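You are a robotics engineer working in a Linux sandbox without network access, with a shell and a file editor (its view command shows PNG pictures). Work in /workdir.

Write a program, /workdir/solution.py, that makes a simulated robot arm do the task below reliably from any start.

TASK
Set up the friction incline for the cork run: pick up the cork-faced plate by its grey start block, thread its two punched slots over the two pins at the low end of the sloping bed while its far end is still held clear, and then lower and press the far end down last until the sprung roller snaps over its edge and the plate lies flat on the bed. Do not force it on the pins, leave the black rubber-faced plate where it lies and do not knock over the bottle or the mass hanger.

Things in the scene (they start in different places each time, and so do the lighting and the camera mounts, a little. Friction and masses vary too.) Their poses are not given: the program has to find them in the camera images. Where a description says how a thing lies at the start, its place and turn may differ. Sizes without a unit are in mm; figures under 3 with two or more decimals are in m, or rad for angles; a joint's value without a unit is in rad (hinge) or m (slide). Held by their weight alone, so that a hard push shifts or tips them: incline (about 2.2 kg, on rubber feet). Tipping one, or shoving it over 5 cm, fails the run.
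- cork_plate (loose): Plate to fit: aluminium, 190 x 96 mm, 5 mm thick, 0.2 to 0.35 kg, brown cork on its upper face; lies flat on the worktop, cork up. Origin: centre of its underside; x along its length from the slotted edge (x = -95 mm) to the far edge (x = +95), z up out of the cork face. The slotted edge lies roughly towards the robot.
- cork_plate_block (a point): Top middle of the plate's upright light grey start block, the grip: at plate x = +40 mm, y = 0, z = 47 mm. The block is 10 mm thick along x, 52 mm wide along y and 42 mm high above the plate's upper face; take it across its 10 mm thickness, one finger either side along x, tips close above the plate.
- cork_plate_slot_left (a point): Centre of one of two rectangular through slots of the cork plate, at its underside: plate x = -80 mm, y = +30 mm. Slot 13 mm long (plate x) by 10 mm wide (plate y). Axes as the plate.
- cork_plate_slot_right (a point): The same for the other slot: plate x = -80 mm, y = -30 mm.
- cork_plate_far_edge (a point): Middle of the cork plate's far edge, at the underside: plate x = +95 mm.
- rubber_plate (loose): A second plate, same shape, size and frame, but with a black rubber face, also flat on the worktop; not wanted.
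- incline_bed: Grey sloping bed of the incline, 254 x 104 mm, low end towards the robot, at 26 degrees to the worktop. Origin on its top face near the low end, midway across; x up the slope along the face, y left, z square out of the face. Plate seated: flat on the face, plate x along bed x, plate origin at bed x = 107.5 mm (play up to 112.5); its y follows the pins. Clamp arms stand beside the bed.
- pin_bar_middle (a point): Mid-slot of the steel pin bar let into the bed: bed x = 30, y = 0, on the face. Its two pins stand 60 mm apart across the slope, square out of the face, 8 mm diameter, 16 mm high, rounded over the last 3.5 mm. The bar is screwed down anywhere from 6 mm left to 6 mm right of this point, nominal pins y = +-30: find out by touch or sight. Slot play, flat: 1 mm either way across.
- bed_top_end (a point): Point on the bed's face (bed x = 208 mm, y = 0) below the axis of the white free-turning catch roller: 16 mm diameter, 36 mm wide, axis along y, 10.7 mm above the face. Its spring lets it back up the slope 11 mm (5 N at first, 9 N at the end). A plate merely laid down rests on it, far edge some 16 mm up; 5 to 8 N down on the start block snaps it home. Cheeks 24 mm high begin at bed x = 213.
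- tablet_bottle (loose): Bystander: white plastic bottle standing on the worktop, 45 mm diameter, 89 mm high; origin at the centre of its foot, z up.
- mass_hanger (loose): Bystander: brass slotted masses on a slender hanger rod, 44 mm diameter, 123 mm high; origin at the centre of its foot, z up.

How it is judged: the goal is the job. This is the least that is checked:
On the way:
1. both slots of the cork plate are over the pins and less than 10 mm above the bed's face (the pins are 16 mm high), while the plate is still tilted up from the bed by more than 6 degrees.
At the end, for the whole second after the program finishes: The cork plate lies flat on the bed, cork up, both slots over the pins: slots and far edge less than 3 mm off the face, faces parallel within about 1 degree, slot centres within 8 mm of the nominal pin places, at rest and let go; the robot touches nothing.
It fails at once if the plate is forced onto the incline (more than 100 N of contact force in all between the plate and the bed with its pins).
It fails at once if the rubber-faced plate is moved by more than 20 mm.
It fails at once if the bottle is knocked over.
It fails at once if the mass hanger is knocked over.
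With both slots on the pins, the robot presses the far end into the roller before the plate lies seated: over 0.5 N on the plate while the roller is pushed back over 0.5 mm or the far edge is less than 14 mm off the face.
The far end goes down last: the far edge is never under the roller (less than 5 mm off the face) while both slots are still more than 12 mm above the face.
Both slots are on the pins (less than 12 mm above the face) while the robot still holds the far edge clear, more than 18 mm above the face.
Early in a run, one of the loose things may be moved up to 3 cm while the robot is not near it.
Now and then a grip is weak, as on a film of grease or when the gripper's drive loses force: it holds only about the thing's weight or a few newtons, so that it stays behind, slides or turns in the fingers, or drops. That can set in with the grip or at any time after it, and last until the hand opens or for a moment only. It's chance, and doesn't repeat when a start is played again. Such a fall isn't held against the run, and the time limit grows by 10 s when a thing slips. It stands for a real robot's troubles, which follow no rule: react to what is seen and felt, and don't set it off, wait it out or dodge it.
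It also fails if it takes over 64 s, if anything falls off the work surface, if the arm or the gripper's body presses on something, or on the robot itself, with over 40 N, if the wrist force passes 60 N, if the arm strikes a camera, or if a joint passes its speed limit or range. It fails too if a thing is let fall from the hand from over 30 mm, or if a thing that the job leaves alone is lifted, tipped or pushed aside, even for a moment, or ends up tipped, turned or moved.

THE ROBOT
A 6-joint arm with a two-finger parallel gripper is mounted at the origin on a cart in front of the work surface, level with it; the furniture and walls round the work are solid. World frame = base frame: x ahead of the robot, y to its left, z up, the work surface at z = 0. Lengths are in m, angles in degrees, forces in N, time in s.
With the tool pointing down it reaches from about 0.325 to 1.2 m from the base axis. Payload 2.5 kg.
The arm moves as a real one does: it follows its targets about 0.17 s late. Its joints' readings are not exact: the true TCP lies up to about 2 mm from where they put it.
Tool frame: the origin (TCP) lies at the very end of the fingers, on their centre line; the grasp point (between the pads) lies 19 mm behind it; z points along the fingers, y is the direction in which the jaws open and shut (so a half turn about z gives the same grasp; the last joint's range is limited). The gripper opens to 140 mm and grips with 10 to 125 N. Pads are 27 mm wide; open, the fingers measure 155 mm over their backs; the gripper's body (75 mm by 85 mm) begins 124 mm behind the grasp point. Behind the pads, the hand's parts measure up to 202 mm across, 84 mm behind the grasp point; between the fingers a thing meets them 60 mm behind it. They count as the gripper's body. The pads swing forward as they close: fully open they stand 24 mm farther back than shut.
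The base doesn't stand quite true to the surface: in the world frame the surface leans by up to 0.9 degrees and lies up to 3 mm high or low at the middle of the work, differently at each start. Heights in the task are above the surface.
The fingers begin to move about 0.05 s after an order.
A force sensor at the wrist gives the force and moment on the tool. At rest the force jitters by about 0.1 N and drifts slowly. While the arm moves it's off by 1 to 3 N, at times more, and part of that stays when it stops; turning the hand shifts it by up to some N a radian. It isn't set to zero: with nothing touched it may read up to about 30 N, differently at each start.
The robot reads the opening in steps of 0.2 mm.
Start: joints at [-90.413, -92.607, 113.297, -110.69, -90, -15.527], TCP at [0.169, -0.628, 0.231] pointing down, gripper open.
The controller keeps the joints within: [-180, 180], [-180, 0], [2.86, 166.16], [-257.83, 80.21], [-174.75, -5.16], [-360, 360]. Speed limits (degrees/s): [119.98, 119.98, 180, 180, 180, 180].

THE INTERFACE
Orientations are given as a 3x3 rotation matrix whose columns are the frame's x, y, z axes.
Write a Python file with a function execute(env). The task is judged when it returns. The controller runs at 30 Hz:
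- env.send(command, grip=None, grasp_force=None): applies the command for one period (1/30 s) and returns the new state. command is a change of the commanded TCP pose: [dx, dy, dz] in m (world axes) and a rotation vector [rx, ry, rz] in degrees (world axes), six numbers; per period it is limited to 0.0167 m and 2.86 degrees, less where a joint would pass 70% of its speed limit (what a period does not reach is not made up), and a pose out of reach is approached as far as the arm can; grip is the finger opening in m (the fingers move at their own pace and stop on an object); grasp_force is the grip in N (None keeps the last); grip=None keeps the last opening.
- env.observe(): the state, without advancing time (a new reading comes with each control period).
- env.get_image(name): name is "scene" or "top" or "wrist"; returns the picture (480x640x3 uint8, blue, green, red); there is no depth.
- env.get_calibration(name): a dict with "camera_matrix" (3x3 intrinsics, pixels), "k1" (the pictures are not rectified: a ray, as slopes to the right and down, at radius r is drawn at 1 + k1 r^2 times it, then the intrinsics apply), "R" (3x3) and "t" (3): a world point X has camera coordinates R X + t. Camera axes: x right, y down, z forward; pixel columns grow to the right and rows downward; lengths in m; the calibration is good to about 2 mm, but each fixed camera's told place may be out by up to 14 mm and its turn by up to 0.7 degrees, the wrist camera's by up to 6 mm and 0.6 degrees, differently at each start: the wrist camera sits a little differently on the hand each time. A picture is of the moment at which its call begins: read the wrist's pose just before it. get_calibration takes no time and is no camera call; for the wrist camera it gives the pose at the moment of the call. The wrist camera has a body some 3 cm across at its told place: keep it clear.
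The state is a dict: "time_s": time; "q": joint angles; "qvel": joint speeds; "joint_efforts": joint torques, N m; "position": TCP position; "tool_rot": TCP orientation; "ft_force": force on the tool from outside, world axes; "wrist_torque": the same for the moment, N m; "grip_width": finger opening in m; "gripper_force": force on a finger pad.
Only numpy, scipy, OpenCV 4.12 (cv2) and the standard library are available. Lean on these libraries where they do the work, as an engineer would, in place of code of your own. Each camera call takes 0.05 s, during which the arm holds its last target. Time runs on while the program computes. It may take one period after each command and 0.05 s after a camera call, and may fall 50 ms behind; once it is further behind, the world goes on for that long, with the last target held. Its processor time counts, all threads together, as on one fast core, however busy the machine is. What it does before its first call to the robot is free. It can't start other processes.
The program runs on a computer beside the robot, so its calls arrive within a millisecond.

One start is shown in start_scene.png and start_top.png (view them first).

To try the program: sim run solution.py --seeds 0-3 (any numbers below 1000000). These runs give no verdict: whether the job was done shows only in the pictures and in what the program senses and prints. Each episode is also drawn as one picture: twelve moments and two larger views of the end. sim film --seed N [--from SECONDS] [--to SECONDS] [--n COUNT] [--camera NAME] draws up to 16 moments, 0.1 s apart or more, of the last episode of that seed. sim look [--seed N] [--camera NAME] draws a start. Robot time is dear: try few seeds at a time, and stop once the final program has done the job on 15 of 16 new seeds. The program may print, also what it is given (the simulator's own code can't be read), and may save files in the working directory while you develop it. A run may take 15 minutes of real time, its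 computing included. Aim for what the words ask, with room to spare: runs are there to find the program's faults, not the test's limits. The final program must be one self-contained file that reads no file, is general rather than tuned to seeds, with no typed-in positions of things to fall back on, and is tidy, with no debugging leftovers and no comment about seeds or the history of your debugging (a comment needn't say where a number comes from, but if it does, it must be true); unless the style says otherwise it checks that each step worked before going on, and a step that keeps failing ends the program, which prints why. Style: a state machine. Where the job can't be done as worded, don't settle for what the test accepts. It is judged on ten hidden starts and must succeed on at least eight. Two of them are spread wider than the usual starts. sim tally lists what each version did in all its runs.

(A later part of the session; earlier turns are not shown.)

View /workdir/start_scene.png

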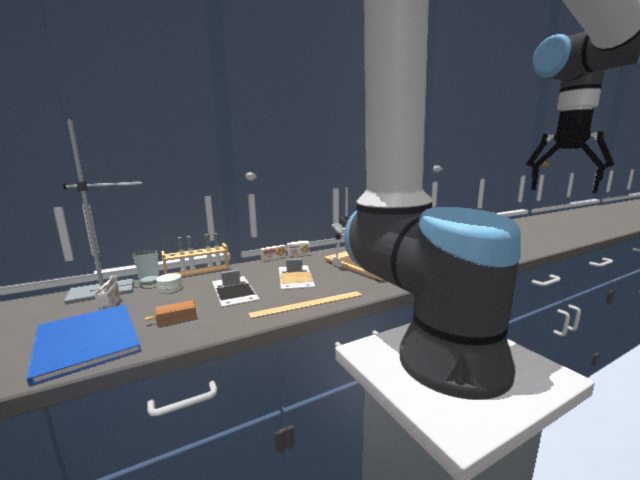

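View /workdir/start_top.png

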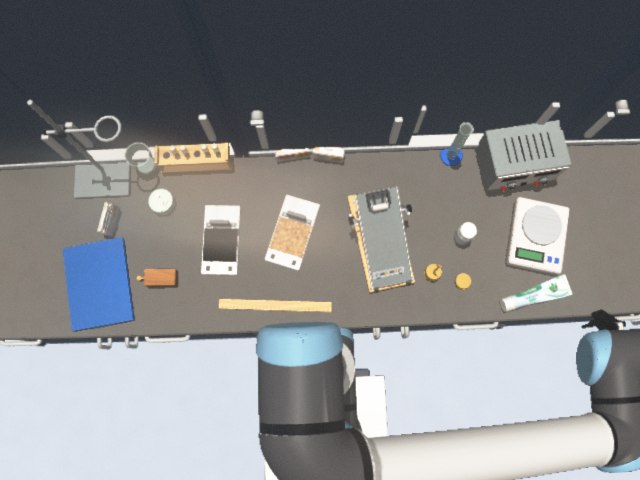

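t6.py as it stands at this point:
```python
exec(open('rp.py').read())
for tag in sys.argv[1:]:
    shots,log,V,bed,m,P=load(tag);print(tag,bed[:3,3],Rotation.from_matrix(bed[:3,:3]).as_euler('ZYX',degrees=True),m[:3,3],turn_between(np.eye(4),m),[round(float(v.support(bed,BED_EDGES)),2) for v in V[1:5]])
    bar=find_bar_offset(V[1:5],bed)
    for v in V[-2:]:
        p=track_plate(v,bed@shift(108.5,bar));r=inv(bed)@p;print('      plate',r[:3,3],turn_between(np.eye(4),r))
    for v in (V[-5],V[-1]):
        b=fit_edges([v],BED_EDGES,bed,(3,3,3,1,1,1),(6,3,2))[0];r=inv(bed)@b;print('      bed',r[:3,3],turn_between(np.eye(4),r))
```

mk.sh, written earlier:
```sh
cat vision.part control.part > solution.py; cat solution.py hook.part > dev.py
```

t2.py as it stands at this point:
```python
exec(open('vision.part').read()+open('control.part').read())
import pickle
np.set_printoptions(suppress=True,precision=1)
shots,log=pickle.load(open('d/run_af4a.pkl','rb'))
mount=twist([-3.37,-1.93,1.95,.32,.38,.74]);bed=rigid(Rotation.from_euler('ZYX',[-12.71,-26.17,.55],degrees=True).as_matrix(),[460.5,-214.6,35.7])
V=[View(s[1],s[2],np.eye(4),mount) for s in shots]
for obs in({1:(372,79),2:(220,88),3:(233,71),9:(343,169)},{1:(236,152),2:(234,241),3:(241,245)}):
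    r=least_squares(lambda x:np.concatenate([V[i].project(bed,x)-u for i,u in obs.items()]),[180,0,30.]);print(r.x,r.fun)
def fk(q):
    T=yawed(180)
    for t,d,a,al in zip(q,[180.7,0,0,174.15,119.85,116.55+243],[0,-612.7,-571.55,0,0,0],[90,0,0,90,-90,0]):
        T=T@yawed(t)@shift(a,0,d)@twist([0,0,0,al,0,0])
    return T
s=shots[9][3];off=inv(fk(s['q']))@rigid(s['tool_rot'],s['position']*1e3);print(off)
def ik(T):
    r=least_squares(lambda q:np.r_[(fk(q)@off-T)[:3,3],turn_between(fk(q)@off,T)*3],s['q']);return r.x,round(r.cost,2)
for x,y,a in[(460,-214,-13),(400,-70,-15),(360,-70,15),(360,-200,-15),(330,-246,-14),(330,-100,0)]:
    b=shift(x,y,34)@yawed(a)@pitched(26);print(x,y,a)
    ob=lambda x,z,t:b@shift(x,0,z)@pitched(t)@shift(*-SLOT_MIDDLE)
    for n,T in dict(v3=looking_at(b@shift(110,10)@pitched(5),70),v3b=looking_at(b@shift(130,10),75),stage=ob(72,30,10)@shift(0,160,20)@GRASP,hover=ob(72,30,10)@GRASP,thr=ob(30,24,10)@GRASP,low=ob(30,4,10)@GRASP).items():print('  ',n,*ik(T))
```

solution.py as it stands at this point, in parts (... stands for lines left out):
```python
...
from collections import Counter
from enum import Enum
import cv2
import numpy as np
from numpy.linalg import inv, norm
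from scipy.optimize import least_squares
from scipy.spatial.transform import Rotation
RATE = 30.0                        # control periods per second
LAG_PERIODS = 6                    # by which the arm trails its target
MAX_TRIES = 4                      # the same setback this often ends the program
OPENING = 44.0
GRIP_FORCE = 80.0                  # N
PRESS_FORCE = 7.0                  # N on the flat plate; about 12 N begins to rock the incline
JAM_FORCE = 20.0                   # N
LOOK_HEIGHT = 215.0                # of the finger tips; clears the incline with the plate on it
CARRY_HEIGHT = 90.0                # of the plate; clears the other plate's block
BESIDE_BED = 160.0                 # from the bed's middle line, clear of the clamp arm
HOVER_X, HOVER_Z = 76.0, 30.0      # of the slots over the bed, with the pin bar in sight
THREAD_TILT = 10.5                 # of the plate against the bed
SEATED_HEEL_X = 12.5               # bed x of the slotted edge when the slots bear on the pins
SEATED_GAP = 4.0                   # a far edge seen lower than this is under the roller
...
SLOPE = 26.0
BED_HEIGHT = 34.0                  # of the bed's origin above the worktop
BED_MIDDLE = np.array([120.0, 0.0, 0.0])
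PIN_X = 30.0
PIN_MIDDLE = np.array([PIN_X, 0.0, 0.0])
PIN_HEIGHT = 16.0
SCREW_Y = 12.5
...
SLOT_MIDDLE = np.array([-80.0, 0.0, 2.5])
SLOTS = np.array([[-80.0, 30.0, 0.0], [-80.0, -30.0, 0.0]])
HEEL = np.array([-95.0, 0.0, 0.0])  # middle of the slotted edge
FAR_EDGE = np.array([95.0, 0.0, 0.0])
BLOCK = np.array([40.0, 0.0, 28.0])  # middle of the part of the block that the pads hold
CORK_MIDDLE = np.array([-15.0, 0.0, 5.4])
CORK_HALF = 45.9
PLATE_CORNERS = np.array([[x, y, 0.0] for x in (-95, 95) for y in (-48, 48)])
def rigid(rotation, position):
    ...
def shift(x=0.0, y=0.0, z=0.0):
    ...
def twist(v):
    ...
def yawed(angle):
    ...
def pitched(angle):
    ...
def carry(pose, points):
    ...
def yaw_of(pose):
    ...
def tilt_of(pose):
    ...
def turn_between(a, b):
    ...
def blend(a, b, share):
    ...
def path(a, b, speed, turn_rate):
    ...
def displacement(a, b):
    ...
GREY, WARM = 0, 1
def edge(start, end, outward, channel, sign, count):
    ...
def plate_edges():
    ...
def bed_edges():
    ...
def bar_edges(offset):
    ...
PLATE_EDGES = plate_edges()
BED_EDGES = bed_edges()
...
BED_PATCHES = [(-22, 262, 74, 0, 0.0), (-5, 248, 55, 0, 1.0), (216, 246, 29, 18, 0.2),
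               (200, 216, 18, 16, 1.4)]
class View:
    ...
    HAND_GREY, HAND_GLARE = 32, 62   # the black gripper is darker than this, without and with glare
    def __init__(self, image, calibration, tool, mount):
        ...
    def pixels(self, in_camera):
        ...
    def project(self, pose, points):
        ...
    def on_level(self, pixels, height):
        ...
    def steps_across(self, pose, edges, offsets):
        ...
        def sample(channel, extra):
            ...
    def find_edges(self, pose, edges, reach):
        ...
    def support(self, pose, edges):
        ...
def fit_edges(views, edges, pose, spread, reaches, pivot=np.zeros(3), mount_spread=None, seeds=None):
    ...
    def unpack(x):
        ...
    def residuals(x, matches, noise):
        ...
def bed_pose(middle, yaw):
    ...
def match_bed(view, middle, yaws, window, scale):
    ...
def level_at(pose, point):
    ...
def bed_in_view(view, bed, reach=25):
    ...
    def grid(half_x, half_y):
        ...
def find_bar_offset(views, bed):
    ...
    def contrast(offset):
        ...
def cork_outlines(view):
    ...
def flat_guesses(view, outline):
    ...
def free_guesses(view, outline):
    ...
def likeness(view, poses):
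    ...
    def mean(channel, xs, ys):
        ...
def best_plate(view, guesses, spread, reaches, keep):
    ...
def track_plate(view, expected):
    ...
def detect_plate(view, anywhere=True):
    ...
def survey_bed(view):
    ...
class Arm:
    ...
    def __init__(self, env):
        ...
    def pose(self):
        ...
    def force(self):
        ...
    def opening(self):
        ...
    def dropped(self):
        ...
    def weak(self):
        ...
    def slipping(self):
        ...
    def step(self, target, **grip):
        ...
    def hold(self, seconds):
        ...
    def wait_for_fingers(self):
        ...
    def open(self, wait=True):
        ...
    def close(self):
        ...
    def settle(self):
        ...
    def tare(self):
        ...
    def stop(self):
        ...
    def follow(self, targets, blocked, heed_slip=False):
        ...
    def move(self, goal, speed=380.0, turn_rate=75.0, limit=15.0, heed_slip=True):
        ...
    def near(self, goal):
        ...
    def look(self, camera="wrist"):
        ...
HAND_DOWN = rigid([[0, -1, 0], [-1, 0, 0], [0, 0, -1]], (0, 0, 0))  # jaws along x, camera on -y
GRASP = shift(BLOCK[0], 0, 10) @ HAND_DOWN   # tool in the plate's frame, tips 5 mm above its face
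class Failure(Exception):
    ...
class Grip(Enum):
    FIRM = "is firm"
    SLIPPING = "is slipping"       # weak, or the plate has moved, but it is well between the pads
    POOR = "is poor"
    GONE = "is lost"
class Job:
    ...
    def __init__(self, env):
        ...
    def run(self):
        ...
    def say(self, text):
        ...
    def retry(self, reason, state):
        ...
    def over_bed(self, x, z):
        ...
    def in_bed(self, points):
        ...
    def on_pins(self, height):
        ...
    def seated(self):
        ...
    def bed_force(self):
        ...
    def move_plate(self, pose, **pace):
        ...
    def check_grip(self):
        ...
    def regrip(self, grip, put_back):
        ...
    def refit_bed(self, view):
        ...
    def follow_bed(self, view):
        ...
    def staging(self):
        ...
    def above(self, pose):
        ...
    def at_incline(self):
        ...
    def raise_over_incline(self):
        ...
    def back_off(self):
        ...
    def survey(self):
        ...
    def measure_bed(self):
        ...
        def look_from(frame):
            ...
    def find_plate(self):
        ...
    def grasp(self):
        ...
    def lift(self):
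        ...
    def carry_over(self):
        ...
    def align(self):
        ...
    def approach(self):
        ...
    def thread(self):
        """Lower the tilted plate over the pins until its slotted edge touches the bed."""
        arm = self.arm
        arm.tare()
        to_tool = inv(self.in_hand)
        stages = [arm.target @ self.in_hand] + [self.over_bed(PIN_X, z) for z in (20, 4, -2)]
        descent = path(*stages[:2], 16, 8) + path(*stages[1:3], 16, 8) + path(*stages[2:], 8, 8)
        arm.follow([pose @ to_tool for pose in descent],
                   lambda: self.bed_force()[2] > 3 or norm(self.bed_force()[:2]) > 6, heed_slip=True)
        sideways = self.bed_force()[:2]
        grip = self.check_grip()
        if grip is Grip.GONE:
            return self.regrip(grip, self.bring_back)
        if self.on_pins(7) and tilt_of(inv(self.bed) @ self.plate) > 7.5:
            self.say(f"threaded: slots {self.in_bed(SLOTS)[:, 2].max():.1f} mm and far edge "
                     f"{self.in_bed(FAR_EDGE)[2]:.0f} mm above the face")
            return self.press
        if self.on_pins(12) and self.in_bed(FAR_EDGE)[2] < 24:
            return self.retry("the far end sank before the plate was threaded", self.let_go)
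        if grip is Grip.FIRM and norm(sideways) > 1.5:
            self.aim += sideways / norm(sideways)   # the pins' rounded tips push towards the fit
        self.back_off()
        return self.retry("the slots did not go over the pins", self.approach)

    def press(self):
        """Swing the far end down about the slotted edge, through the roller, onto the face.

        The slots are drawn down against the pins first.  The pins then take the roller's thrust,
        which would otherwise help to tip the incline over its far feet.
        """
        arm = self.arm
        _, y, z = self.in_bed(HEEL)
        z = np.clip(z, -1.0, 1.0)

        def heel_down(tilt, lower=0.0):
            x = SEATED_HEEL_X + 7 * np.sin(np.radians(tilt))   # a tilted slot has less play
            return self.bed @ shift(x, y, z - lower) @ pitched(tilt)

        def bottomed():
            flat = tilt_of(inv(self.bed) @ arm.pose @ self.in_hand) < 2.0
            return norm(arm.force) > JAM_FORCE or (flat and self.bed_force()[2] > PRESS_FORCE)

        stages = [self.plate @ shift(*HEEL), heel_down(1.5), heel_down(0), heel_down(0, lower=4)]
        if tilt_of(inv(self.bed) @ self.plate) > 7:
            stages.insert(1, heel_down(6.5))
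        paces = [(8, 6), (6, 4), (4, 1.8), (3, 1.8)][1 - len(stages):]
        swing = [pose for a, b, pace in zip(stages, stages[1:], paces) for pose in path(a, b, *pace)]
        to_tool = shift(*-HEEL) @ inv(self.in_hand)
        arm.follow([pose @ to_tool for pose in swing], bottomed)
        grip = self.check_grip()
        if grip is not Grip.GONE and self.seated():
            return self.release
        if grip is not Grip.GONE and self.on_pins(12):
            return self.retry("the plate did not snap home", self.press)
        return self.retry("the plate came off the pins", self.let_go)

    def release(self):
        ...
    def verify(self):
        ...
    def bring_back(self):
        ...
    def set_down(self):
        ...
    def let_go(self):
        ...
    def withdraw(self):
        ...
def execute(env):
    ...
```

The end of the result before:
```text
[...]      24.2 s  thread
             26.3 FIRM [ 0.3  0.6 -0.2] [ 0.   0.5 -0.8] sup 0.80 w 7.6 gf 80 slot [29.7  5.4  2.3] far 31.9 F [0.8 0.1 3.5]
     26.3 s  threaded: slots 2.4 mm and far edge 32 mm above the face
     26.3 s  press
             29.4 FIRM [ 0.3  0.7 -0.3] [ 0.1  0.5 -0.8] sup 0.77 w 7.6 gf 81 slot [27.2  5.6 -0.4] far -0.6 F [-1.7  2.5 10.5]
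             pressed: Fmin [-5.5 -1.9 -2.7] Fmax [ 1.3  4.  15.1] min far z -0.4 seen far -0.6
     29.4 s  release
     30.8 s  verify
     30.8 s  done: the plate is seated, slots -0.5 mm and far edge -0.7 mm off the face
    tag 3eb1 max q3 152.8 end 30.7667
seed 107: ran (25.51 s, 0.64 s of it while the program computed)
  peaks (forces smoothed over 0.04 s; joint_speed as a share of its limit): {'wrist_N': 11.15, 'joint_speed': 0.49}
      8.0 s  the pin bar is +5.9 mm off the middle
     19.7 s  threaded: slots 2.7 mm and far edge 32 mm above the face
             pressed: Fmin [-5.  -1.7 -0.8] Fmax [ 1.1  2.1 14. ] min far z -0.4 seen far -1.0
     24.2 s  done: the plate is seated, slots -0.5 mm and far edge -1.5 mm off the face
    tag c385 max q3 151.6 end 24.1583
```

```bash
cd /workdir; python3 - <<'E'
c=open('control.part').read()
def rep(a,b):
    global c
    assert c.count(a)>=1,a
    c=c.replace(a,b)
rep('''        if grip is not Grip.GONE and self.on_pins(12):
            return self.retry("the plate did not snap home", self.press)
        return self.retry("the plate came off the pins", self.let_go)
''','''        reason = "the plate did not snap home"
        press_again = grip is not Grip.GONE and self.on_pins(12) and self.setbacks[reason] < 2
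        return self.retry(reason, self.press if press_again else self.let_go)
''')
rep("(4, 1.8), (3, 1.8)]","(4, 1.4), (2.2, 1.4)]")
rep('''        if grip is Grip.GONE:
            return self.regrip(grip, self.bring_back)
        if self.on_pins(7)''','''        if grip is Grip.GONE:
            return self.regrip(grip, self.let_go)
        if self.on_pins(7)''')
open('control.part','w').write(c)
i=open('inject.part').read()
i=i.replace("        elif t <","        elif _inj['plan'][2] == 'loose':\n            k = dict(grip=0.0112); _inj['over'] = 1; print('INJECT loose', t)\n        elif t <")
open('inject.part','w').write(i)
E
sh mk.sh; python3 t6.py f46a d90f 9926 06c2 ad08 ad43 c385 | grep -v '^      '
cat dev.py inject.part > inj.py; cat >> inj.py <<'E'
PLAN={'d90f':('press',.2,'loose'),'9926':('thread',.7,'loose'),'06c2':('approach',.4,'loose'),'ad08':('align',.9,'drop')}
E
sim run inj.py --seeds 100-103 | awk '/^seed/{p=0} /INJECT/{p=1} p||/^seed|peaks/' | grep -v 'bed seen'
```

```text
    [0.97, 0.95, 0.97, 0.97] [array([33.03, -3.42, -0.93]), array([28.65, -1.36, -0.99]), array([29.97,  0.05, -0.01])] [array([ 0.13,  0.09, -0.07]), array([-0.61,  0.45, -0.21]), array([-0.14,  0.06, -0.08])]
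f46a [ 363.57 -229.4    40.94] [ -1.4  -26.04   0.3 ] [-6.26  1.74  0.33] [ 0.04 -0.38  2.24] [0.97, 0.95, 0.97, 0.97]
    [0.99, 0.99, 0.97, 0.99] [array([27.48, -2.21,  1.38]), array([29.8 , -0.1 ,  1.12]), array([29.92,  0.01, -0.03])] [array([-0.28,  0.09, -0.07]), array([-0.43,  0.63, -0.11]), array([0.04, 0.08, 0.01])]
d90f [ 419.57 -225.98   35.5 ] [-11.37 -25.82  -0.55] [-0.03 -2.35  0.8 ] [ 0.18 -0.03 -0.27] [1.0, 0.99, 0.97, 0.99]
    [0.97, 0.99, 1.0, 0.98] [array([27.97, -2.19,  1.52]), array([29.22, -1.15,  0.5 ]), array([29.93,  0.09, -0.01])] [array([-0.31,  0.09, -0.06]), array([-0.59,  0.  , -0.03]), array([-0.06, -0.03, -0.04])]
9926 [ 455.27 -198.54   33.26] [  2.19 -27.31  -0.15] [-0.06 -1.73  2.03] [ 0.3  -0.23  0.73] [0.97, 0.99, 1.0, 0.98]
    [0.93, 0.95, 0.98, 0.93] [array([32.23,  1.02, -1.08]), array([31.55, -0.66, -0.81]), array([29.95, -0.03, -0.01])] [array([-0.06, -0.07,  0.08]), array([-0.42, -0.08, -0.05]), array([0.11, 0.01, 0.06])]
06c2 [ 428.4  -137.37   32.27] [ -5.86 -25.98   0.51] [ 0.53  4.   -3.06] [ 0.1  -0.31  0.75] [0.93, 0.95, 0.98, 0.92]
    [0.97, 0.99, 0.98, 0.97] [array([29.22, -4.61,  0.83]), array([29.77, -0.87, -1.53]), array([29.9 ,  0.02, -0.03])] [array([0.05, 0.14, 0.12]), array([ 0.15, -0.13,  0.23]), array([ 0.29, -0.07,  0.1 ])]
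ad08 [ 425.95 -106.87   31.86] [  8.61 -26.76   0.32] [-2.87 -1.25 -0.38] [ 0.28 -0.16  0.4 ] [0.97, 0.99, 0.98, 0.97]
    [0.99, 0.99, 0.99, 0.99] [array([28.12, -1.23,  0.97]), array([29.36, -0.59,  0.99]), array([30.05, -0.02,  0.01])] [array([ 0.05, -0.35,  0.14]), array([ 0.44, -0.08,  0.27]), array([ 0.24, -0.08,  0.09])]
ad43 [ 441.72 -238.01   32.82] [ -9.77 -25.75   0.58] [ 1.79 -2.43  2.05] [ 0.05 -0.3   0.27] [0.99, 0.99, 0.99, 0.99]
    [0.98, 0.97, 1.0, 0.98] [array([31.51,  0.63, -0.34]), array([30.22, -0.48, -0.45]), array([30.  ,  0.07,  0.02])] [array([ 0.09, -0.03, -0.1 ]), array([-0.59, -0.06, -0.25]), array([-0.33, -0.03, -0.16])]
c385 [ 430.75 -173.42   35.41] [  2.34 -25.99  -0.48] [-2.1   1.16 -0.49] [-0.05  0.16  0.67] [0.99, 0.97, 1.0, 0.98]
seed 100: ran (28.35 s, 0.65 s of it while the program computed)
  peaks (forces smoothed over 0.04 s; joint_speed as a share of its limit): {'wrist_N': 7.87, 'joint_speed': 0.42}
    INJECT loose 20.8833
             25.7 SLIPPING [-0.8  0.2  2.8] [-0.1  1.3  0. ] sup 0.90 w 11.2 gf 0 slot [27.   5.9 -0.6] far -2.4 F [0.7 0.2 2.9]
             pressed: Fmin [-2.8 -0.5 -1.1] Fmax [4.3 1.  6.1] min far z -4.2 seen far -2.4
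     25.7 s  release
     27.0 s  verify
     27.0 s  done: the plate is seated, slots -1.0 mm and far edge -1.7 mm off the face
    tag d90f max q3 151.0 end 27.0
seed 101: ran (49.86 s, 1.81 s of it while the program computed)
  peaks (forces smoothed over 0.04 s; joint_speed as a share of its limit): {'wrist_N': 9.45, 'joint_speed': 0.5}
    INJECT loose 19.5083
             19.9 SLIPPING [ 1.6 -1.  -7.2] [ 0.4  2.3 -0.8] sup 0.77 w 11.2 gf 3 slot [31.9 -2.8 11.4] far 36.1 F [-4.2 -0.1  5.3]
     20.7 s  setback: the slots did not go over the pins
     20.7 s  approach
             21.3 POOR [ -0.6  -1.6 -21.6] [ 1.5  4.5 -1. ] sup 0.77 w 11.2 gf 0 slot [31.  -2.8 12.6] far 37.6 F [ 1.1 -0.   1.9]
     21.3 s  setback: the grip is poor
     21.3 s  bring_back
             25.5 POOR [ -0.6  -1.6 -21.6] [ 1.5  4.5 -1. ] sup 0.05 w 11.2 gf 0 slot [-13.5 442.8  63.8] far -12.1 F [1.  0.1 2. ]
     25.5 s  set_down
             26.7 POOR [ -0.6  -1.6 -21.6] [ 1.5  4.5 -1. ] sup 0.06 w 11.2 gf 0 slot [-41.6 443.3  11. ] far -65.1 F [1.1 0.1 1.8]
     29.1 s  let_go
     30.3 s  find_plate
     32.0 s  grasp
     32.0 s  setback: the plate lies too steeply to be picked up
     32.0 s  find_plate
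     33.5 s  grasp
     33.5 s  setback: the plate lies too steeply to be picked up
     33.5 s  find_plate
     37.9 s  setback: the cork plate is not to be seen cork up
     37.9 s  find_plate
     41.4 s  setback: the cork plate is not to be seen cork up
     41.4 s  find_plate
     44.9 s  setback: the cork plate is not to be seen cork up
     44.9 s  find_plate
     48.4 s  FAILED: the cork plate is not to be seen cork up, 4 times
    tag 9926 max q3 152.5 end 48.3833
seed 102: ran (50.03 s, 1.47 s of it while the program computed)
  peaks (forces smoothed over 0.04 s; joint_speed as a share of its limit): {'wrist_N': 6.66, 'joint_speed': 0.46}
    INJECT loose 23.5917
             24.0 POOR [ -1.    0.7 -28.1] [ 0.3  2.6 -0.5] sup 0.98 w 11.2 gf 0 slot [60.3  2.5  2.7] far 26.9 F [-0.9 -0.2 -0.4]
     24.0 s  setback: the grip is poor
     24.0 s  bring_back
             28.3 POOR [ -1.    0.7 -28.1] [ 0.3  2.6 -0.5] sup 0.01 w 11.2 gf 0 slot [ 26.6 432.6  44.6] far -32.1 F [-0.3  0.  -0.1]
     28.3 s  set_down
             29.4 POOR [ -1.    0.7 -28.1] [ 0.3  2.6 -0.5] sup 0.02 w 11.2 gf 0 slot [  0.4 431.8  -9.1] far -85.9 F [-0.2  0.2 -0.4]
     31.7 s  let_go
     32.9 s  find_plate
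     37.0 s  setback: the cork plate is not to be seen cork up
     37.0 s  find_plate
     40.5 s  setback: the cork plate is not to be seen cork up
     40.5 s  find_plate
     44.1 s  setback: the cork plate is not to be seen cork up
     44.1 s  find_plate
     45.1 s  grasp
     45.1 s  setback: the plate lies too steeply to be picked up
     45.1 s  find_plate
     48.6 s  FAILED: the cork plate is not to be seen cork up, 4 times
    tag 06c2 max q3 150.3 end 48.6167
seed 103: ran (44.53 s, 0.82 s of it while the program computed)
  peaks (forces smoothed over 0.04 s; joint_speed as a share of its limit): {'wrist_N': 11.02, 'joint_speed': 0.46}
    INJECT drop 16.275
             16.8 SLIPPING [ -0.1  -0.6 -18.9] [ 7.5 -2.3 -0.6] sup 0.73 w 5.0 gf 75 slot [78.9 28.  11.5] far 49.3 F [-0.2 -0.1  3.9]
     17.7 s  setback: the plate did not get to hover over the bed
     17.7 s  align
             18.5 POOR [ -1.9   0.1 -27.8] [ 8.7  3.4 -0.5] sup 0.95 w 5.0 gf 75 slot [74.6  4.4 28.6] far 43.1 F [-1.1 -0.1 -2.1]
     18.5 s  setback: the grip is poor
     18.5 s  bring_back
             22.1 POOR [ -1.6   0.  -28. ] [ 9.3  2.7 -0.6] sup 0.91 w 5.0 gf 75 slot [ 58.5 302.3  28. ] far -45.8 F [-1.4 -0.1 -2.5]
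     22.1 s  set_down
             23.2 POOR [ -1.6   0.  -27.9] [ 9.   2.9 -0.6] sup 1.00 w 5.0 gf 75 slot [ 31.9 302.  -23.7] far -100.2 F [-1.3 -0.  -2.7]
     25.1 s  let_go
     26.4 s  find_plate
     28.0 s  grasp
             30.7 FIRM [ 0.5  0.  -0.3] [-0.1  0.3 -0.5] sup 0.99 w 7.6 gf 80 slot [ 19.9 303.1 -51.6] far -127.3 F [ 3.  -0.2  6. ]
     30.7 s  lift
             31.4 FIRM [ 0.7  0.  -0.5] [-0.1 -0.  -0.5] sup 0.99 w 7.6 gf 79 slot [ 28.4 303.2 -34.6] far -109.5 F [ 0.2  0.1 -0. ]
             32.3 FIRM [ 0.7  0.  -0.5] [-0.3  0.  -0.6] sup 0.89 w 7.6 gf 79 slot [ 59.  303.2  28.7] far -46.6 F [ 0.   0.  -0.2]
     32.3 s  carry_over
             33.6 FIRM [ 0.7  0.1 -0.2] [-0.4 -0.1 -0.5] sup 0.93 w 7.6 gf 79 slot [ 72.3 164.4  49.6] far 81.7 F [ 0.2 -0.   0.3]
     33.6 s  align
             35.2 FIRM [ 0.6  0.2 -0.2] [-0.5 -0.1 -0.5] sup 0.93 w 7.6 gf 79 slot [76.1  4.8 29.9] far 61.7 F [0.3 0.1 0.2]
     35.2 s  approach
             36.5 FIRM [ 0.6  0.3 -0.3] [-0.5 -0.  -0.4] sup 0.93 w 7.6 gf 79 slot [30.3  4.4 23.8] far 55.4 F [0.1 0.3 0.2]
     36.5 s  thread
             38.4 FIRM [0.1 0.1 0.3] [-0.4  0.5 -0.5] sup 0.90 w 7.6 gf 79 slot [29.6  4.2  3.2] far 33.5 F [0.8 0.4 4.3]
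     38.4 s  threaded: slots 3.3 mm and far edge 33 mm above the face
     38.4 s  press
             41.8 FIRM [0.1 0.1 0.1] [-0.5  0.6 -0.5] sup 0.89 w 7.6 gf 80 slot [27.4  4.1  0.4] far -0.0 F [-0.1  1.8  8.6]
             pressed: Fmin [-4.4 -1.6 -1.2] Fmax [1.3 2.  9.8] min far z 0.4 seen far -0.0
     41.8 s  release
     43.1 s  verify
     43.1 s  done: the plate is seated, slots +0.3 mm and far edge -0.7 mm off the face
    tag ad08 max q3 154.4 end 43.1083
seed 100 drawn, picture: /workdir/pics/film_35_100.png
seed 101 drawn, picture: /workdir/pics/film_35_101.png
seed 102 drawn, picture: /workdir/pics/film_35_102.png
seed 103 drawn, picture: /workdir/pics/film_35_103.png
```

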